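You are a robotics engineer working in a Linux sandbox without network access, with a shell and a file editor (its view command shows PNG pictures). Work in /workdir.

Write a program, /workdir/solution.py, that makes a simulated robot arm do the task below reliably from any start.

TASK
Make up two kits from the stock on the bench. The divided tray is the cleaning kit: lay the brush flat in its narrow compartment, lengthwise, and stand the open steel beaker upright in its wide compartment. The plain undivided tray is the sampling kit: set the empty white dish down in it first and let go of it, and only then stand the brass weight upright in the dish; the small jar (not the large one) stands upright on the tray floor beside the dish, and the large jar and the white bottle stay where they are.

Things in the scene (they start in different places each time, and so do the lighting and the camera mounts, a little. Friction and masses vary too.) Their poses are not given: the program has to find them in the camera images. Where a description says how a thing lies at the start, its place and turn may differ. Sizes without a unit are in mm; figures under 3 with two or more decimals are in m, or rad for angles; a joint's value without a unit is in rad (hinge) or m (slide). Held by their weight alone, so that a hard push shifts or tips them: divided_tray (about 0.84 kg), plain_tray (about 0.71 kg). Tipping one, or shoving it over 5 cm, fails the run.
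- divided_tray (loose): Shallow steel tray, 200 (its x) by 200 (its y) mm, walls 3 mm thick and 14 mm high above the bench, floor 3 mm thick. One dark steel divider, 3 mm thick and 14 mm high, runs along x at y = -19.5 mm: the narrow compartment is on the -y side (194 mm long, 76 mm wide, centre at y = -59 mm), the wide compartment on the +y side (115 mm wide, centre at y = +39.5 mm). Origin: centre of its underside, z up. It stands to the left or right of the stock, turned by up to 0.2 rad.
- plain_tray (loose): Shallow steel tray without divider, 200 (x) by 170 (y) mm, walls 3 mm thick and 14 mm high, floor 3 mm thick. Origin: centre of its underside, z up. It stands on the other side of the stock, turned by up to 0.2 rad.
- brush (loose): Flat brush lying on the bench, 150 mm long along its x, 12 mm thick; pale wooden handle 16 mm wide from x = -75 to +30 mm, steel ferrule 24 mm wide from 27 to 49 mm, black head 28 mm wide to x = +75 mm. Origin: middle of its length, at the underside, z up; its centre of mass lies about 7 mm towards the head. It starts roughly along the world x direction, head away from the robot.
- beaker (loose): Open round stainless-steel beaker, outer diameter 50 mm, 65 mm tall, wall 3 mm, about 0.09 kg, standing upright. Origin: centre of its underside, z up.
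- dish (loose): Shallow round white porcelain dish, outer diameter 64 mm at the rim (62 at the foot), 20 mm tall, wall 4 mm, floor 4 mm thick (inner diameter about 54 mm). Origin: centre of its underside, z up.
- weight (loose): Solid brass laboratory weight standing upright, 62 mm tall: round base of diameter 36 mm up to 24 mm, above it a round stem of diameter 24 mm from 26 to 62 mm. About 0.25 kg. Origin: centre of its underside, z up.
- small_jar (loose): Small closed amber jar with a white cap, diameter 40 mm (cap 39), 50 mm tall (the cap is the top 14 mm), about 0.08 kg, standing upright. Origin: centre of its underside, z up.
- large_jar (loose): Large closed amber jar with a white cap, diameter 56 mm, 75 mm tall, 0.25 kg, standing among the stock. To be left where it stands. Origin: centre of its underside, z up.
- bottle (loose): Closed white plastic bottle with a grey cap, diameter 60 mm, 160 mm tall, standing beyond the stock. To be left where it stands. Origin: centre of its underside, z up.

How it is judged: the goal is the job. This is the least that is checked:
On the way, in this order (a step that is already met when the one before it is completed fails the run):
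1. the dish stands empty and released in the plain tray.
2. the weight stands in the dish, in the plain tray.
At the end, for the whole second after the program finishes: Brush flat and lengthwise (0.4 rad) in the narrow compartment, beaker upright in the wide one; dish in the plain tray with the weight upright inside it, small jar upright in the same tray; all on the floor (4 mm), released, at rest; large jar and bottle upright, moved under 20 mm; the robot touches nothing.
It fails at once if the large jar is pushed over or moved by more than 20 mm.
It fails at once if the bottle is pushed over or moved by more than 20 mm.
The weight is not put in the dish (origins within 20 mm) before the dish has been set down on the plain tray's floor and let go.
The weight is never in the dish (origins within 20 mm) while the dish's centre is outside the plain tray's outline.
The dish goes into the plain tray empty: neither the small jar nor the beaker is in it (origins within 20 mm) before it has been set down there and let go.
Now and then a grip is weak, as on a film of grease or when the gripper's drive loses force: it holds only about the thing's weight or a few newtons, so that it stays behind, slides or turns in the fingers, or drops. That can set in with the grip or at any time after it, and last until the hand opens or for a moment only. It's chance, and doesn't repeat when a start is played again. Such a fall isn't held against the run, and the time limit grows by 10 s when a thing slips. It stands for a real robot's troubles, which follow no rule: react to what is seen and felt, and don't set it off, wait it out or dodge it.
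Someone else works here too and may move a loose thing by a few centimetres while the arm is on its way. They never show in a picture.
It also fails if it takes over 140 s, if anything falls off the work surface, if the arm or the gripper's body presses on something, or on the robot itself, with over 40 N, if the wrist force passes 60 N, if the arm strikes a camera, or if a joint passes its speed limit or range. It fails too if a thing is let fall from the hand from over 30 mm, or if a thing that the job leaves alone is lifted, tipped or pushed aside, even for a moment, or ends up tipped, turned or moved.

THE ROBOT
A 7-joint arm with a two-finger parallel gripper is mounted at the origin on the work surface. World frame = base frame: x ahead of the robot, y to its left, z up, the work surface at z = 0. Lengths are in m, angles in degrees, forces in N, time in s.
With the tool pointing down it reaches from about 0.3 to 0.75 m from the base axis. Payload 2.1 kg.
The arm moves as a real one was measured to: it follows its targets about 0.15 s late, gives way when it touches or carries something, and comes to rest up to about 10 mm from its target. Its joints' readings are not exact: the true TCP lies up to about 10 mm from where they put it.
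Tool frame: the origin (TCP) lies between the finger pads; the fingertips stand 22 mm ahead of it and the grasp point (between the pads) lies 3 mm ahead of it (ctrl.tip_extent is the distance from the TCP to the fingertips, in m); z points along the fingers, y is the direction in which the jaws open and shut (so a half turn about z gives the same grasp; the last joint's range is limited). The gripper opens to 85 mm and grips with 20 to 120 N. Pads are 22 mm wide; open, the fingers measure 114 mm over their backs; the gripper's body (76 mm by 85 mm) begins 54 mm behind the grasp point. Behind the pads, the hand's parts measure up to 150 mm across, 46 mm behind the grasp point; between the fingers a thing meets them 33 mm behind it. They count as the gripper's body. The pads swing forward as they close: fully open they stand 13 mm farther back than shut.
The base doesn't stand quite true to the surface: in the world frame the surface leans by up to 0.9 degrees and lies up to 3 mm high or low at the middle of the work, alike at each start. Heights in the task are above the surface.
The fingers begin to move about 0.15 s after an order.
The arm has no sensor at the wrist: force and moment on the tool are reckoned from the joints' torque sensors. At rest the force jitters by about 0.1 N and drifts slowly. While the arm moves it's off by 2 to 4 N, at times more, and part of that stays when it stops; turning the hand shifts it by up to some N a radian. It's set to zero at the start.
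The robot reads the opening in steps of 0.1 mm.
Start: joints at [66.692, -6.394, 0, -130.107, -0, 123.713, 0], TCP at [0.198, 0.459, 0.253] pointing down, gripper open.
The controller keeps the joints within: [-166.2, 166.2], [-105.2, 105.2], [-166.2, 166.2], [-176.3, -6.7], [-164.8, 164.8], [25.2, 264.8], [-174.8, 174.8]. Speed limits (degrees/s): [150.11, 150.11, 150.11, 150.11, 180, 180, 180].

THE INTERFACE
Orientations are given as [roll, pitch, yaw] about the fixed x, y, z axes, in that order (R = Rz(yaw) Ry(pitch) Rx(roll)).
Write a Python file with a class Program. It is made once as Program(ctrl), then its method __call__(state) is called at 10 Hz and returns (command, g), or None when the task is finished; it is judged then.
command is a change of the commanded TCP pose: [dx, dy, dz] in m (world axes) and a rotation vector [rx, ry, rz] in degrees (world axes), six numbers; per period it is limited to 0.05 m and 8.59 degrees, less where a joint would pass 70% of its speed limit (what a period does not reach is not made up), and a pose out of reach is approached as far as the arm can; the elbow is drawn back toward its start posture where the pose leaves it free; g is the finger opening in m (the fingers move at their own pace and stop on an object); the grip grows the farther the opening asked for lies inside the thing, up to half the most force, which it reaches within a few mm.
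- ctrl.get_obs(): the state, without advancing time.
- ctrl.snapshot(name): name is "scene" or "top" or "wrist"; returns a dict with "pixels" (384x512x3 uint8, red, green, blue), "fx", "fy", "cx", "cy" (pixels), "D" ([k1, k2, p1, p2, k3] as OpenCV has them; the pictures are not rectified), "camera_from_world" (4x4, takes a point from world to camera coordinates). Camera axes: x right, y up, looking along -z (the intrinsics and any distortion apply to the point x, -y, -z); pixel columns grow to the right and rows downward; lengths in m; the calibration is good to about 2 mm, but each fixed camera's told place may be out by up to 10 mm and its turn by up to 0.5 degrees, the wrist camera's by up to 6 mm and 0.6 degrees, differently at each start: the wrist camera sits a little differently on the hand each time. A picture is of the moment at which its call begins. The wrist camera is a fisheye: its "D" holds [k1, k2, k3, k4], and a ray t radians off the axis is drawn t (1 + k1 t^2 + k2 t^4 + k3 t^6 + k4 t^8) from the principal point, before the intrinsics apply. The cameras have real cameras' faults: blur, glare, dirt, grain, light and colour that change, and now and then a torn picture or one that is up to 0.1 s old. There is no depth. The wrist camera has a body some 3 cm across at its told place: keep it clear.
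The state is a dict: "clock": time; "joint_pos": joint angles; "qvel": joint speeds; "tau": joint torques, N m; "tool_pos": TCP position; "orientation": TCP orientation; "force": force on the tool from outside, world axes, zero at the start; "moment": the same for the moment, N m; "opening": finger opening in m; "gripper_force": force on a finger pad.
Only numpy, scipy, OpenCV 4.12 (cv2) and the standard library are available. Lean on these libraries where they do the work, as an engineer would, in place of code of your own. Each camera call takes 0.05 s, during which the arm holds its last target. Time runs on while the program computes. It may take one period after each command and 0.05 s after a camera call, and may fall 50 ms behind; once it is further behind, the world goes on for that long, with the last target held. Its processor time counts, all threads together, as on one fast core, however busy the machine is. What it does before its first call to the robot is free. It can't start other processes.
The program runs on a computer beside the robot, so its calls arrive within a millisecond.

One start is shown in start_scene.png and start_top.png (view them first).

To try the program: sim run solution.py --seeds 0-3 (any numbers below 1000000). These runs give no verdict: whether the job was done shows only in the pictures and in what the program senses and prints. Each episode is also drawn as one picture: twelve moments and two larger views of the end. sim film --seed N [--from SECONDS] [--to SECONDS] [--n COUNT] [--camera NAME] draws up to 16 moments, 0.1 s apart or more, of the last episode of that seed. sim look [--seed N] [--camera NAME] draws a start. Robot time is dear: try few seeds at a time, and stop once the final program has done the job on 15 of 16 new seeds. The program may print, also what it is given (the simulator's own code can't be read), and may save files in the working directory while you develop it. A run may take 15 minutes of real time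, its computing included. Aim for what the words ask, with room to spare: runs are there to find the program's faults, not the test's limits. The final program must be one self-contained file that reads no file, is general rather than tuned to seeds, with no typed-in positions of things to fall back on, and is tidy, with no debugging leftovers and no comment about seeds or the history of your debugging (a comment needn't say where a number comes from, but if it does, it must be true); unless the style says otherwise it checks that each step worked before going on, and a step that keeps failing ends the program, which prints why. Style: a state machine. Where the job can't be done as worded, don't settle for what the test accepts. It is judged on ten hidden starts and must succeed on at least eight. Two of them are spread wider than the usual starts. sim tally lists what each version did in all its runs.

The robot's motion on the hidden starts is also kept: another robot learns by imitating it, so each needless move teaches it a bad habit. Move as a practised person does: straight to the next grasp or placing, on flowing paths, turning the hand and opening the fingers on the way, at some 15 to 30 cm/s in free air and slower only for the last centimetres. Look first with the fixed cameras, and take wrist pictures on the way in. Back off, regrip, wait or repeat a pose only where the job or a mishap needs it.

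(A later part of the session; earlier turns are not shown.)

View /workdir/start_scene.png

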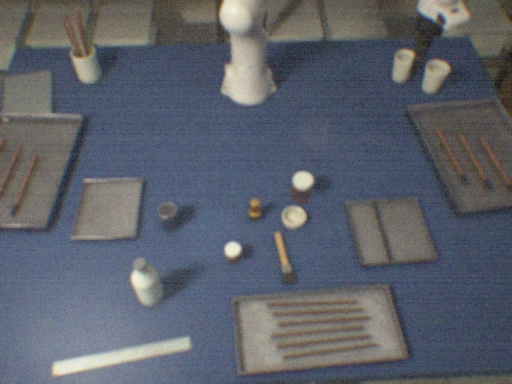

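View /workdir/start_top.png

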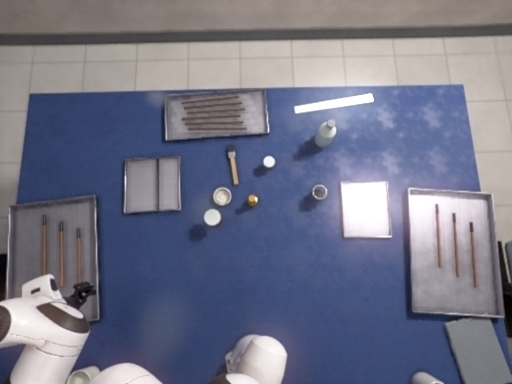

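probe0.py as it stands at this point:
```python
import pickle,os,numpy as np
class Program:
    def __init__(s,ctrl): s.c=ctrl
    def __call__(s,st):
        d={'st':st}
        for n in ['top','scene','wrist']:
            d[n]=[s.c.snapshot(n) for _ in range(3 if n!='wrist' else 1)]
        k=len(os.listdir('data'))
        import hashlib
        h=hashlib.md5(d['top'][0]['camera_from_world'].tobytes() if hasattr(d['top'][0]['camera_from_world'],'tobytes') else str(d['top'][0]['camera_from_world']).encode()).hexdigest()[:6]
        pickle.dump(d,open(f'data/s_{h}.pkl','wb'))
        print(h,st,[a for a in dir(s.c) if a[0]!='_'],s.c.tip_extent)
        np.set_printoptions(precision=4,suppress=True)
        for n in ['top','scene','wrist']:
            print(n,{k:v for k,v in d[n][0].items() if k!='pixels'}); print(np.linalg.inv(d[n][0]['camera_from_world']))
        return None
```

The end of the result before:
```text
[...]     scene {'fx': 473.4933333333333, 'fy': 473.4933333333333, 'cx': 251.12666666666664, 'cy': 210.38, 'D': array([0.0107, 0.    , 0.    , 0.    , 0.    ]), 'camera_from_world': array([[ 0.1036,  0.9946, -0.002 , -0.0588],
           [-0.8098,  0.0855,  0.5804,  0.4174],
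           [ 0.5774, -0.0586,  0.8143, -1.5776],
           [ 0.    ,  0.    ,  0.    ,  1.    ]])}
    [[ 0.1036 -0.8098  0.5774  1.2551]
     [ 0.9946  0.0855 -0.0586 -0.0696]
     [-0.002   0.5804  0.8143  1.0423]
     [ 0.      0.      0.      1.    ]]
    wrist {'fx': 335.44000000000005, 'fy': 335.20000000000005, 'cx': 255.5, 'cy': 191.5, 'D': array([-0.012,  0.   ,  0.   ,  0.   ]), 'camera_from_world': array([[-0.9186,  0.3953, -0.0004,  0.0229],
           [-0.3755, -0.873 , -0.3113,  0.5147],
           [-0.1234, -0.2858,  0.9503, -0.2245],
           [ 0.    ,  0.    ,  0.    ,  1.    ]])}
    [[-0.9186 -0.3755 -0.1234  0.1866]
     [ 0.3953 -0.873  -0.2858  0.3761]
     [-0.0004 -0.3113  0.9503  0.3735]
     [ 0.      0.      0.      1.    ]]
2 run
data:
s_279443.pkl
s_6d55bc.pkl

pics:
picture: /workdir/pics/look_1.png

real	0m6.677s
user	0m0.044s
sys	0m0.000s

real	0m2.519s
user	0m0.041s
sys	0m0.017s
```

```bash
cd /workdir; sed -i '/np.set_print/,/print(n,/d; s/print(h,st.*/print(h)/' probe0.py; sim run probe0.py --seeds 2-25 | grep -A1 -E "^seed|printed" | grep -vE "peaks|printed|--" | paste - - | tee seeds.txt; ls pics
cat > ld.py <<'E'
import pickle,numpy as np,cv2
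S={0:'6d55bc',1:'279443'}
for l in open('/workdir/seeds.txt'):
    w=l.split(); S[int(w[1][:-1])]=w[-1]
def load(k): return pickle.load(open(f'/workdir/data/s_{S[k]}.pkl','rb'))
def mont(ims,n):
    ims=list(ims)
    while len(ims)%n: ims.append(ims[0]*0)
    return np.vstack([np.hstack(ims[i:i+n]) for i in range(0,len(ims),n)])
def save(p,a): cv2.imwrite(p,np.ascontiguousarray(a[...,::-1]) if a.ndim==3 else a)
E
python3 -c "
from ld import *
save('/tmp/a.png',mont([load(k)['top'][0]['pixels'] for k in range(12)],4))
save('/tmp/b.png',mont([load(k)['scene'][0]['pixels'] for k in range(12)],4))
save('/tmp/c.png',mont([load(k)['wrist'][0]['pixels'] for k in range(4)],2))
"
```

View /tmp/a.png

View /tmp/b.png

View /tmp/c.png

```text
seed 2: ran (1.65 s)	    e725bc
seed 3: ran (1.65 s)	    618645
seed 4: ran (1.65 s)	    e88ded
seed 5: ran (1.65 s)	    fefd7e
seed 6: ran (1.65 s)	    82a1c4
seed 7: ran (1.65 s)	    829f3c
seed 8: ran (1.65 s)	    efe64b
seed 9: ran (1.65 s)	    cfaae2
seed 10: ran (1.65 s)	    66a891
seed 11: ran (1.65 s)	    bf5f9c
seed 12: ran (1.65 s)	    aa53d4
seed 13: ran (1.65 s)	    0d7dad
seed 14: ran (1.65 s)	    d1af00
seed 15: ran (1.65 s)	    90bc1d
seed 16: ran (1.65 s)	    93acbc
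seed 17: ran (1.65 s)	    847572
seed 18: ran (1.65 s)	    daf294
seed 19: ran (1.65 s)	    c58c4b
seed 20: ran (1.65 s)	    10a09a
seed 21: ran (1.65 s)	    447ddd
seed 22: ran (1.65 s)	    c82afb
seed 23: ran (1.65 s)	    f10687
seed 24: ran (1.65 s)	    8af9a4
seed 25: ran (1.65 s)	    1349a0
look_1.png
```

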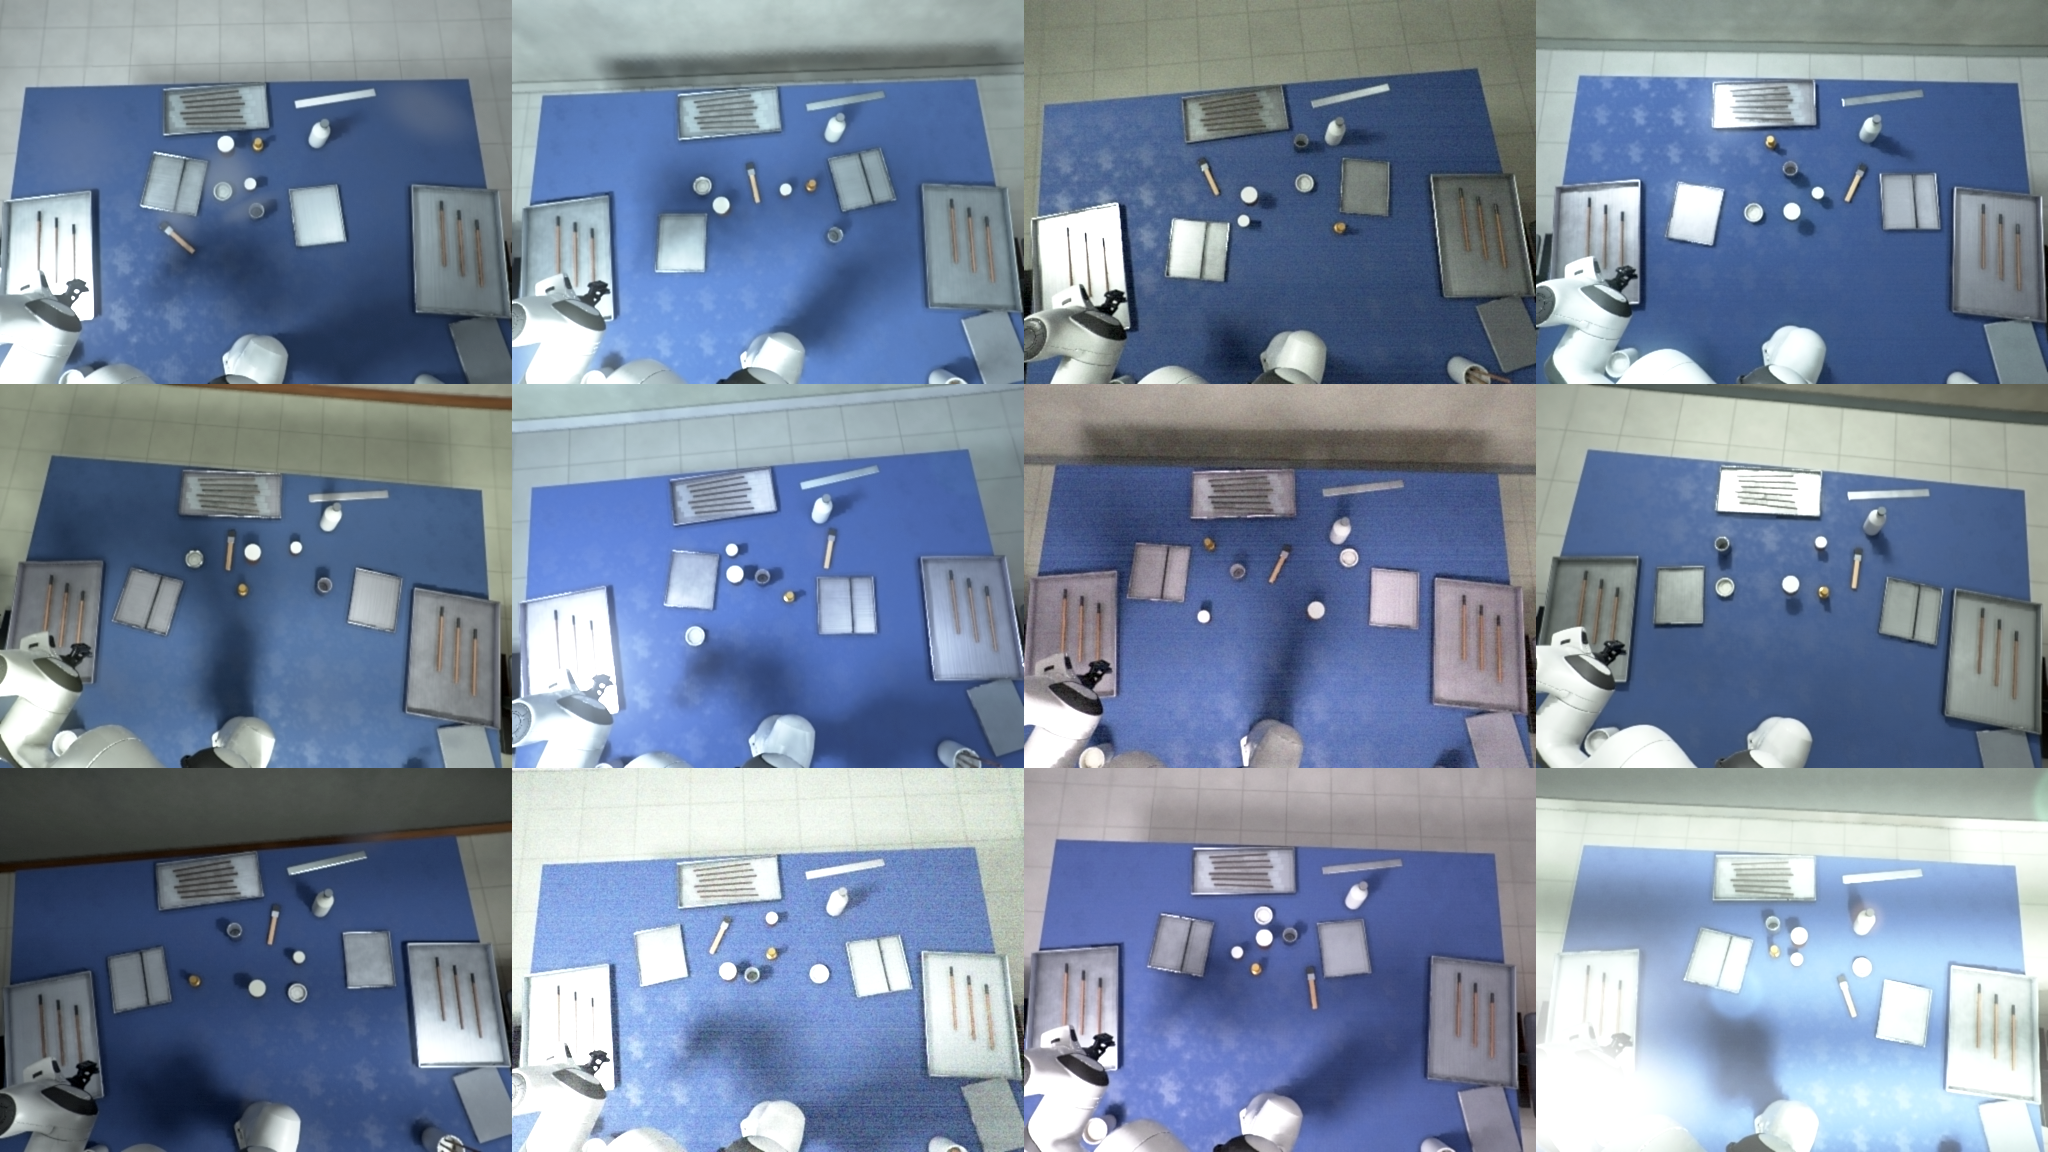

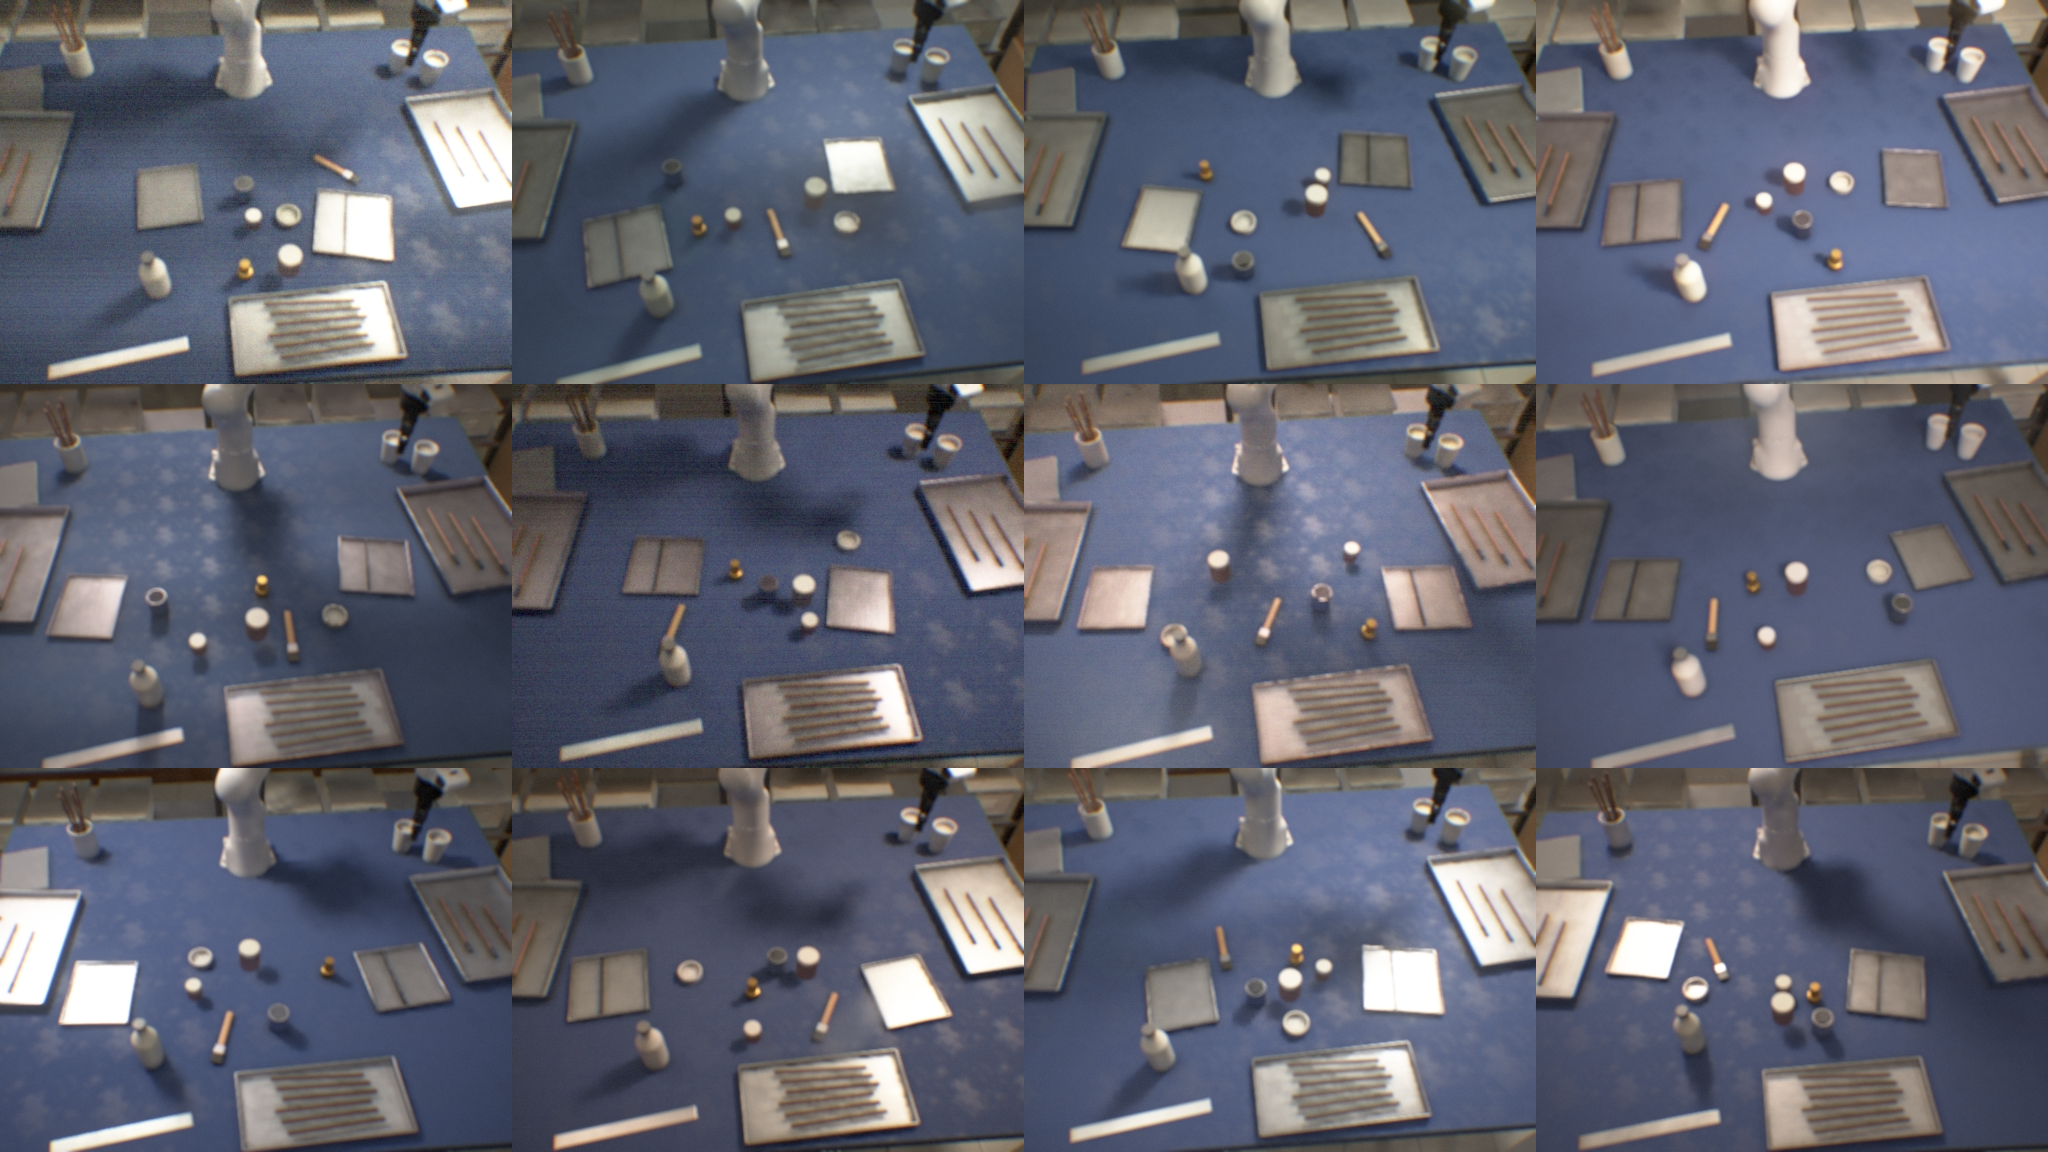

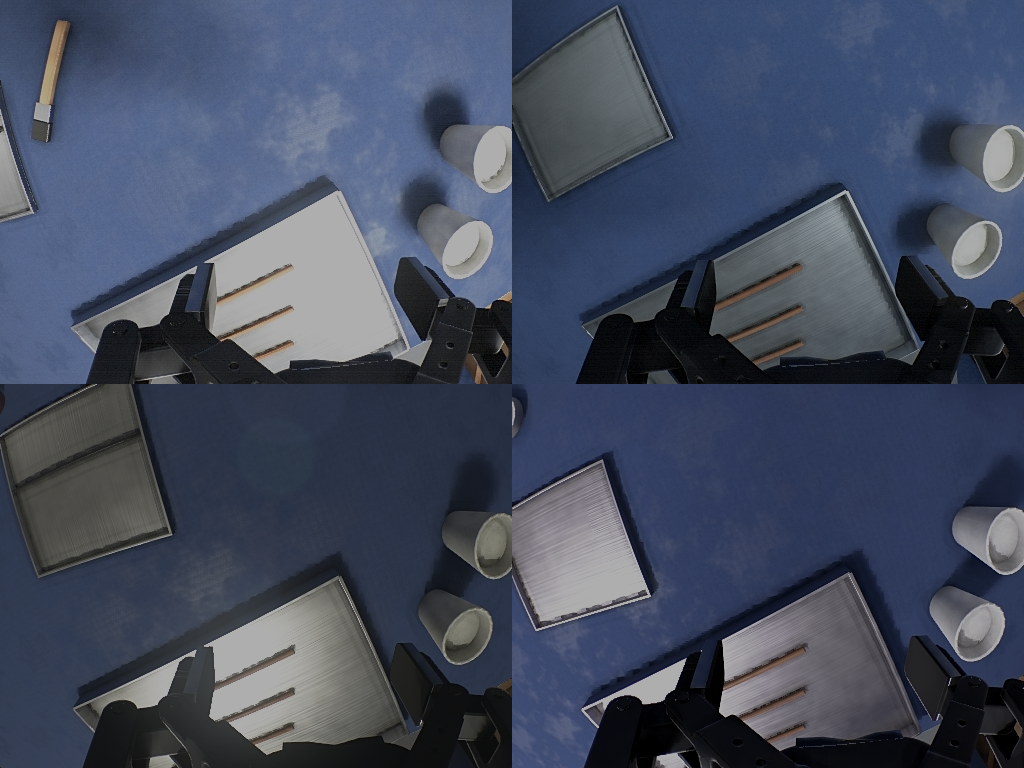

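```bash
cd /workdir; cat > geo.py <<'E'
import numpy as np,cv2
def proj(s,P,fish=False):
    T=s['camera_from_world'];p=P@T[:3,:3].T+T[:3,3]
    x=p[...,0]/-p[...,2];y=p[...,1]/p[...,2];r2=x*x+y*y;D=s['D']
    if len(D)==4:
        r=np.sqrt(r2)+1e-12;t=np.arctan(r);k=t*(1+D[0]*t*t)/r
    else: k=1+D[0]*r2+D[1]*r2*r2
    return np.stack([s['fx']*x*k+s['cx'],s['fy']*y*k+s['cy']],-1)
def ortho(s,img,h,res=.002):
    X,Y=np.meshgrid(np.arange(.85,.25,-res),np.arange(.62,-.62,-res),indexing='ij')
    uv=proj(s,np.stack([X,Y,X*0+h],-1)).astype('f4')
    return cv2.remap(img,uv,None,cv2.INTER_CUBIC)
E
python3 -c "
from ld import *;from geo import *
def o(k,n):
    d=load(k)[n];return ortho(d[0],np.median([a['pixels'] for a in d],0).astype('u1'),0.014)
save('/tmp/a.png',mont([o(k,'top') for k in range(11,26)],3))
save('/tmp/b.png',mont([o(k,'scene') for k in range(11,26)],3))
for k in range(26):
  d=load(k);print(k,[[int(a['pixels'].mean()) for a in d[n]] for n in ['top','scene']],[[round(np.abs(d[n][i]['pixels'].astype(int)-d[n][i+1]['pixels']).mean(),1).item() for i in range(2)] for n in ['top','scene']])
"
```

View /tmp/a.png

View /tmp/b.png

```text
0 [[129, 129, 128], [118, 100, 98]] [[0.4, 0.9], [18.5, 8.9]]
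1 [[145, 145, 145], [96, 130, 91]] [[0.5, 0.5], [34.8, 39.5]]
2 [[109, 110, 107], [97, 109, 106]] [[4.2, 5.8], [11.3, 3.5]]
3 [[134, 128, 118], [121, 112, 111]] [[5.5, 10.4], [9.4, 2.7]]
4 [[118, 113, 115], [91, 108, 107]] [[6.3, 7.3], [17.4, 5.6]]
5 [[152, 152, 156], [87, 104, 81]] [[0.4, 3.1], [16.4, 22.3]]
6 [[123, 123, 125], [118, 111, 111]] [[5.9, 7.4], [7.2, 2.6]]
7 [[133, 127, 127], [95, 95, 81]] [[6.9, 1.2], [1.6, 14.2]]
8 [[83, 90, 90], [101, 101, 101]] [[8.3, 9.0], [1.2, 1.2]]
9 [[190, 186, 187], [95, 104, 109]] [[6.5, 5.8], [9.2, 5.7]]
10 [[137, 150, 149], [115, 101, 99]] [[12.5, 1.2], [13.7, 2.3]]
11 [[206, 203, 201], [95, 106, 95]] [[24.0, 31.4], [10.8, 10.8]]
12 [[116, 116, 122], [119, 119, 110]] [[0.9, 6.1], [1.7, 8.2]]
13 [[94, 104, 103], [122, 117, 117]] [[9.9, 3.1], [5.1, 1.5]]
14 [[124, 126, 123], [112, 104, 112]] [[16.6, 22.4], [21.2, 16.6]]
15 [[128, 130, 128], [93, 94, 93]] [[1.7, 1.7], [2.9, 2.4]]
16 [[108, 113, 119], [105, 100, 100]] [[5.7, 6.1], [4.4, 1.8]]
17 [[139, 136, 139], [136, 138, 129]] [[5.6, 7.0], [3.4, 9.0]]
18 [[194, 202, 193], [90, 90, 90]] [[7.9, 8.6], [9.3, 7.0]]
19 [[110, 110, 100], [114, 114, 114]] [[0.8, 9.8], [1.8, 1.8]]
20 [[135, 138, 133], [90, 82, 90]] [[29.6, 39.2], [7.9, 7.9]]
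21 [[119, 110, 113], [85, 91, 79]] [[8.5, 2.6], [5.9, 11.9]]
22 [[130, 133, 126], [121, 112, 112]] [[20.0, 27.1], [8.8, 1.2]]
23 [[105, 110, 110], [93, 93, 93]] [[4.5, 0.5], [2.1, 1.8]]
24 [[104, 104, 101], [107, 107, 107]] [[0.4, 2.3], [3.8, 3.0]]
25 [[120, 120, 120], [95, 85, 107]] [[2.9, 3.1], [10.0, 22.0]]
```

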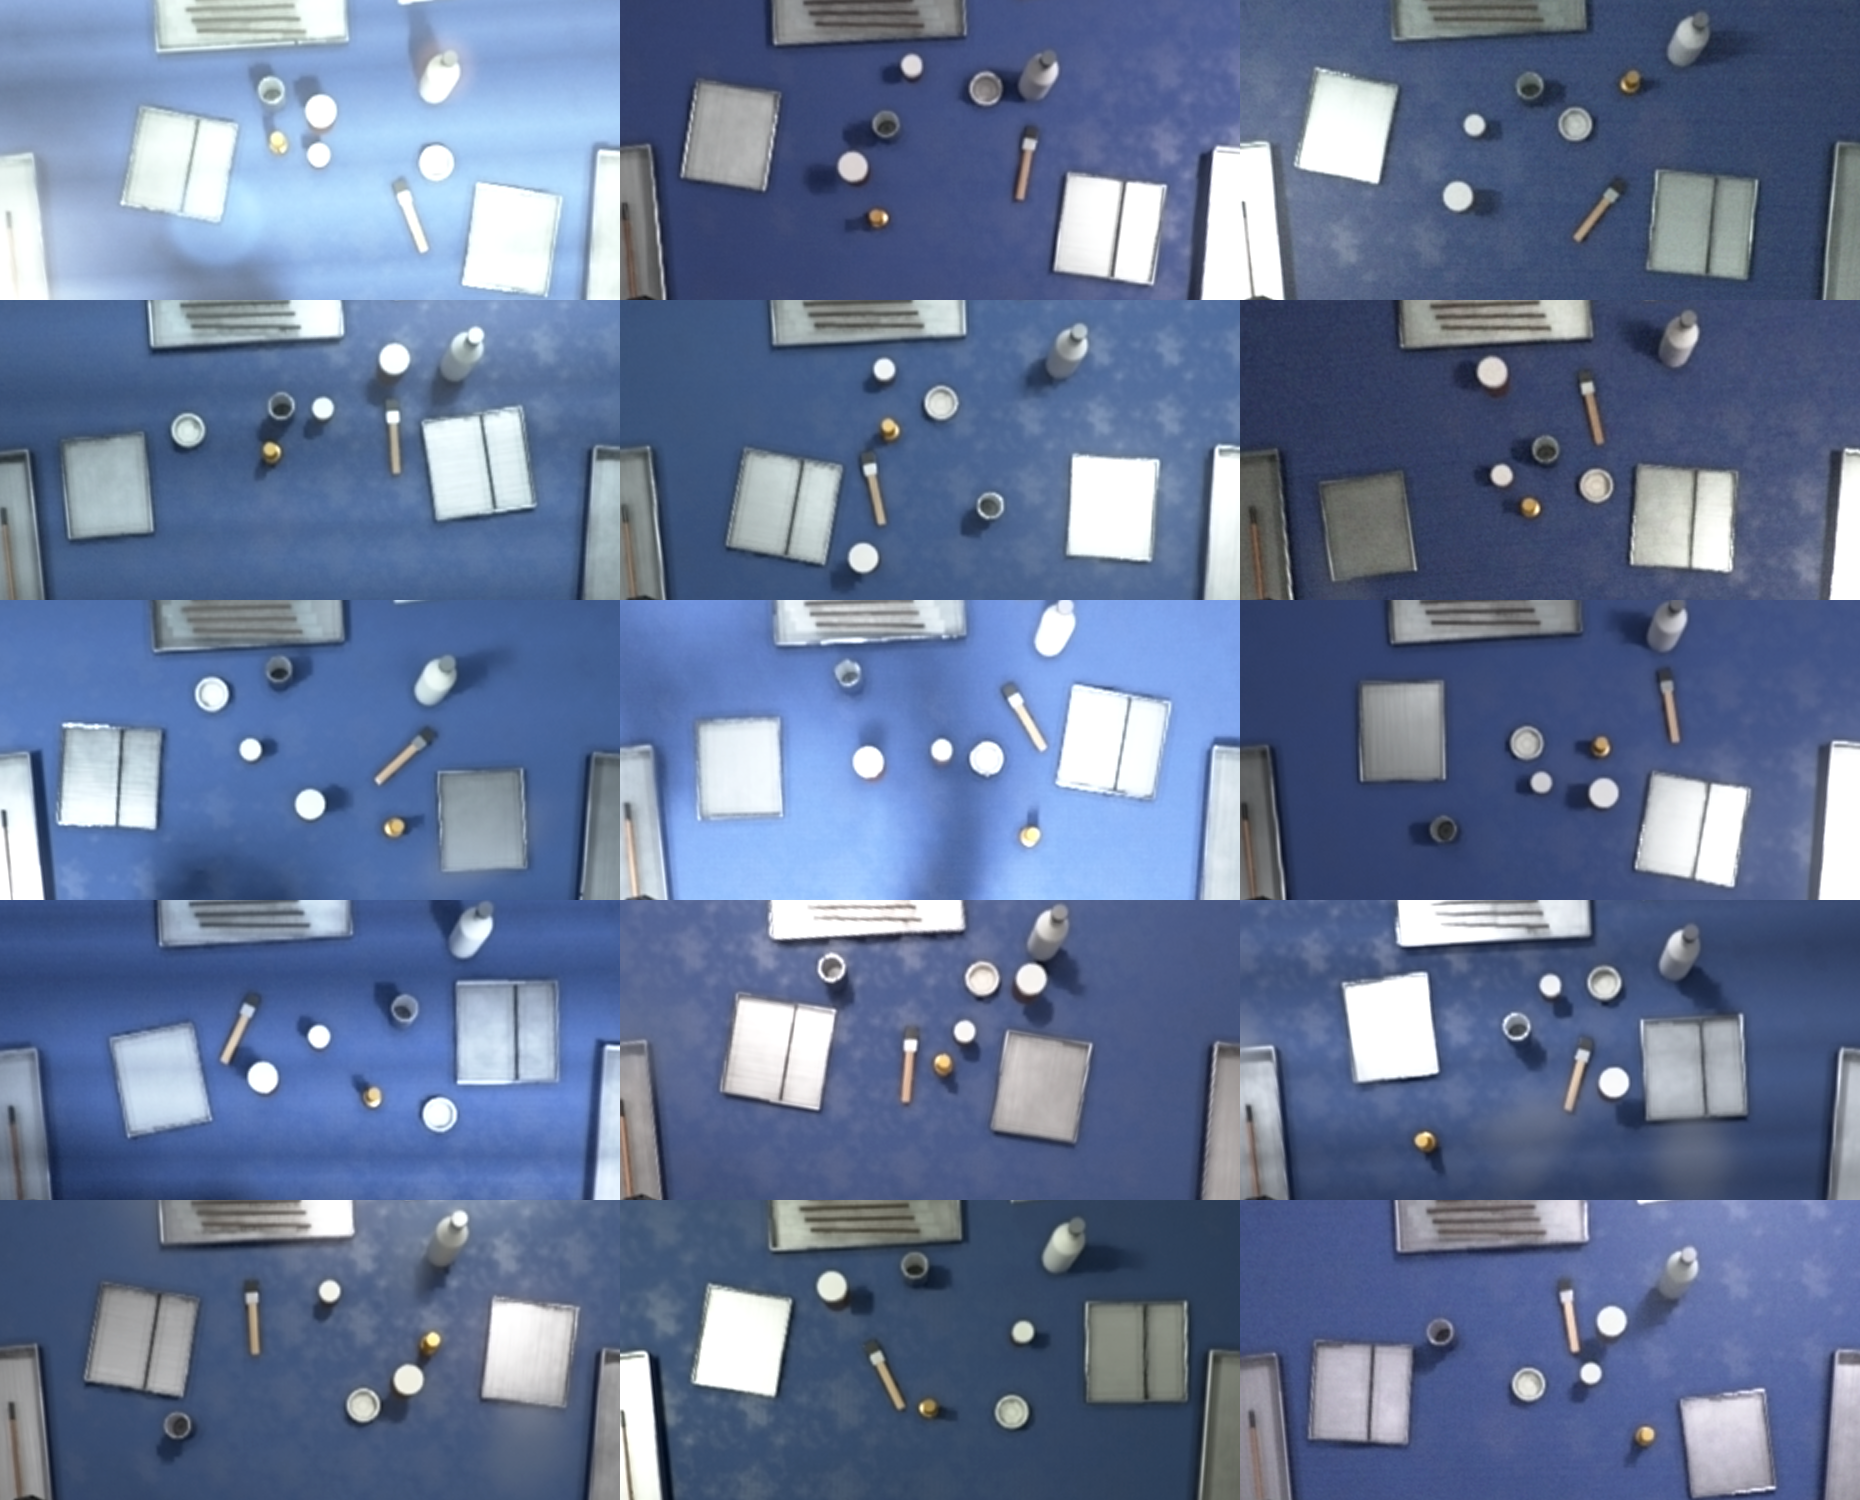

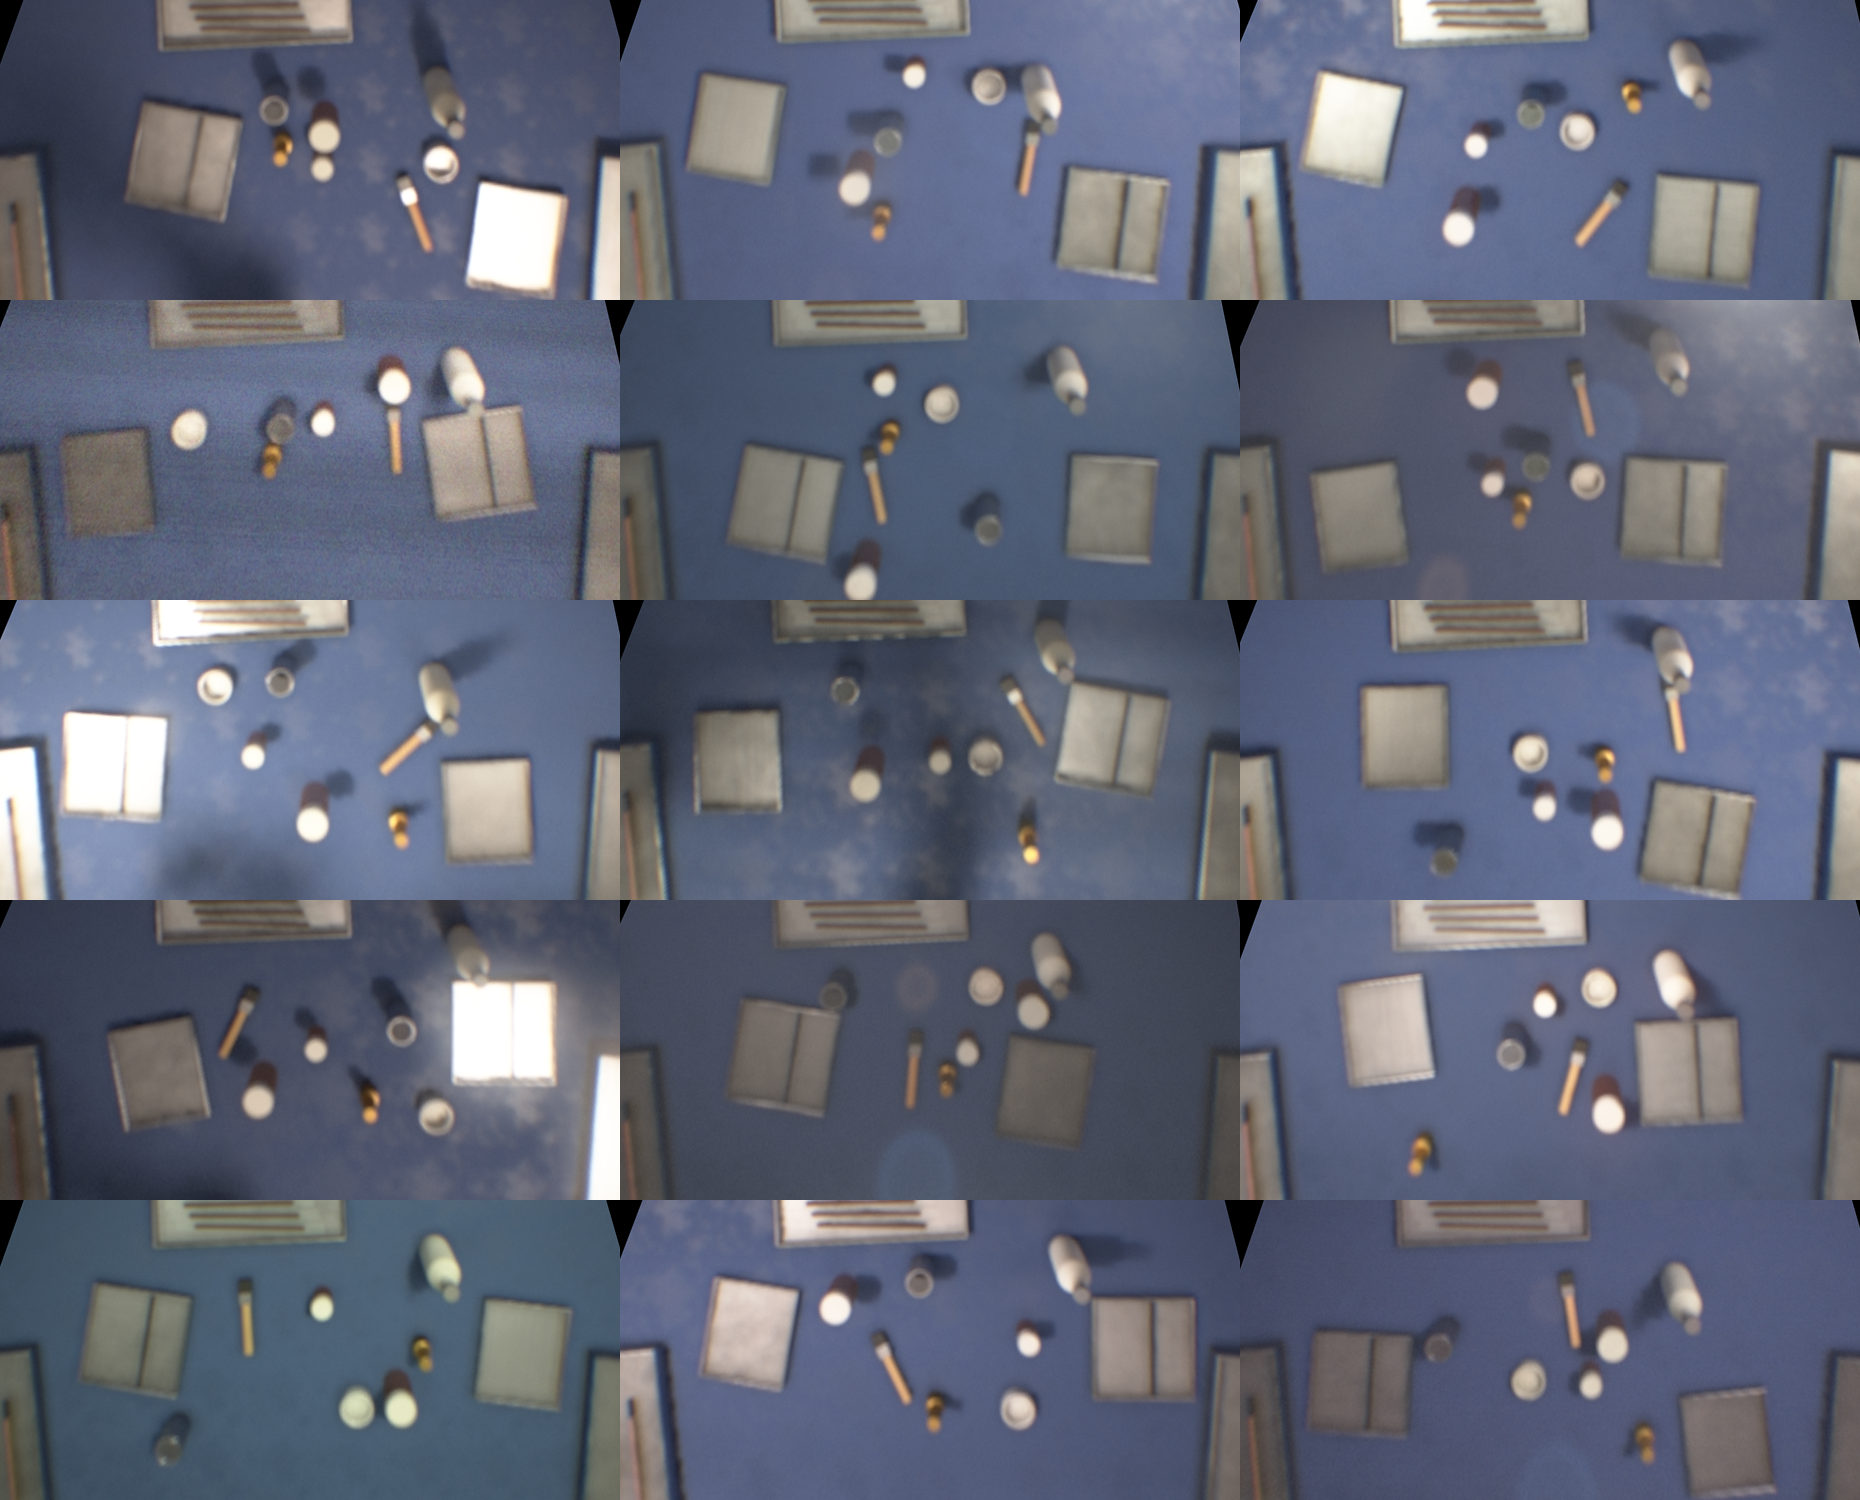

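```bash
cd /workdir; cat > vis.py <<'E'
import math
import cv2
import numpy as np
cv2.setNumThreads(1)

def rot2(a):
    return np.array([[math.cos(a), -math.sin(a)], [math.sin(a), math.cos(a)]])

class Grid:
    def __init__(self, lo, hi, step):
        self.lo, self.step = np.asarray(lo, float), step
        self.size = tuple(int(n) for n in np.ceil((np.asarray(hi) - lo) / step) + 1)
        self.x, self.y = np.meshgrid(*[self.lo[i] + step * np.arange(self.size[i]) for i in (0, 1)])

class View:
    def __init__(self, shots):
        shot = shots[0]
        self.K = np.array([[shot["fx"], 0, shot["cx"]], [0, shot["fy"], shot["cy"]], [0, 0, 1.0]])
        self.D = np.asarray(shot["D"], float)
        self.fisheye = len(self.D) == 4
        self.T = np.diag([1.0, -1, -1, 1]) @ shot["camera_from_world"]
        frames = [s["pixels"].astype(np.float32) for s in shots]
        rgb = frames[0]
        if len(frames) == 3:
            level = np.mean([f.mean() for f in frames])
            a, b, c = [f * (level / f.mean()) for f in frames]
            rgb = np.maximum(np.minimum(a, b), np.minimum(np.maximum(a, b), c))
        self.rgb = cv2.GaussianBlur(rgb, (0, 0), 0.7)
        r, g, b = cv2.split(self.rgb)
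        self.feat = cv2.merge([np.log((r + g + b) / 3 + 30), 2 * (r - b) / (r + b + 30)])
    def rectify(self, grid, z, image):
        to_world = np.array([[grid.step, 0, grid.lo[0]], [0, grid.step, grid.lo[1]], [0, 0, z], [0, 0, 1]])
        make = cv2.fisheye.initUndistortRectifyMap if self.fisheye else cv2.initUndistortRectifyMap
        u, v = make(self.K, self.D, np.eye(3), np.linalg.inv(self.T[:3] @ to_world), grid.size, cv2.CV_32FC1)
        return cv2.remap(image, u, v, cv2.INTER_LINEAR, borderMode=cv2.BORDER_REPLICATE)
E
python3 -c "
from ld import *;from vis import *
g=Grid((.25,-.62),(.85,.62),.003)
ims=[]
for k in [11,9,18,21,16,6,14,20]:
  for n in ['top','scene']:
    v=View(load(k)[n]);f=v.rectify(g,.02,v.feat).transpose(1,0,2)[::-1,::-1]
    ims+=[np.clip((f[...,0]-4)*150,0,255).astype('u1'),np.clip(f[...,1]*128+128,0,255).astype('u1')]
save('/tmp/a.png',mont(ims,4))
"
```

View /tmp/a.png

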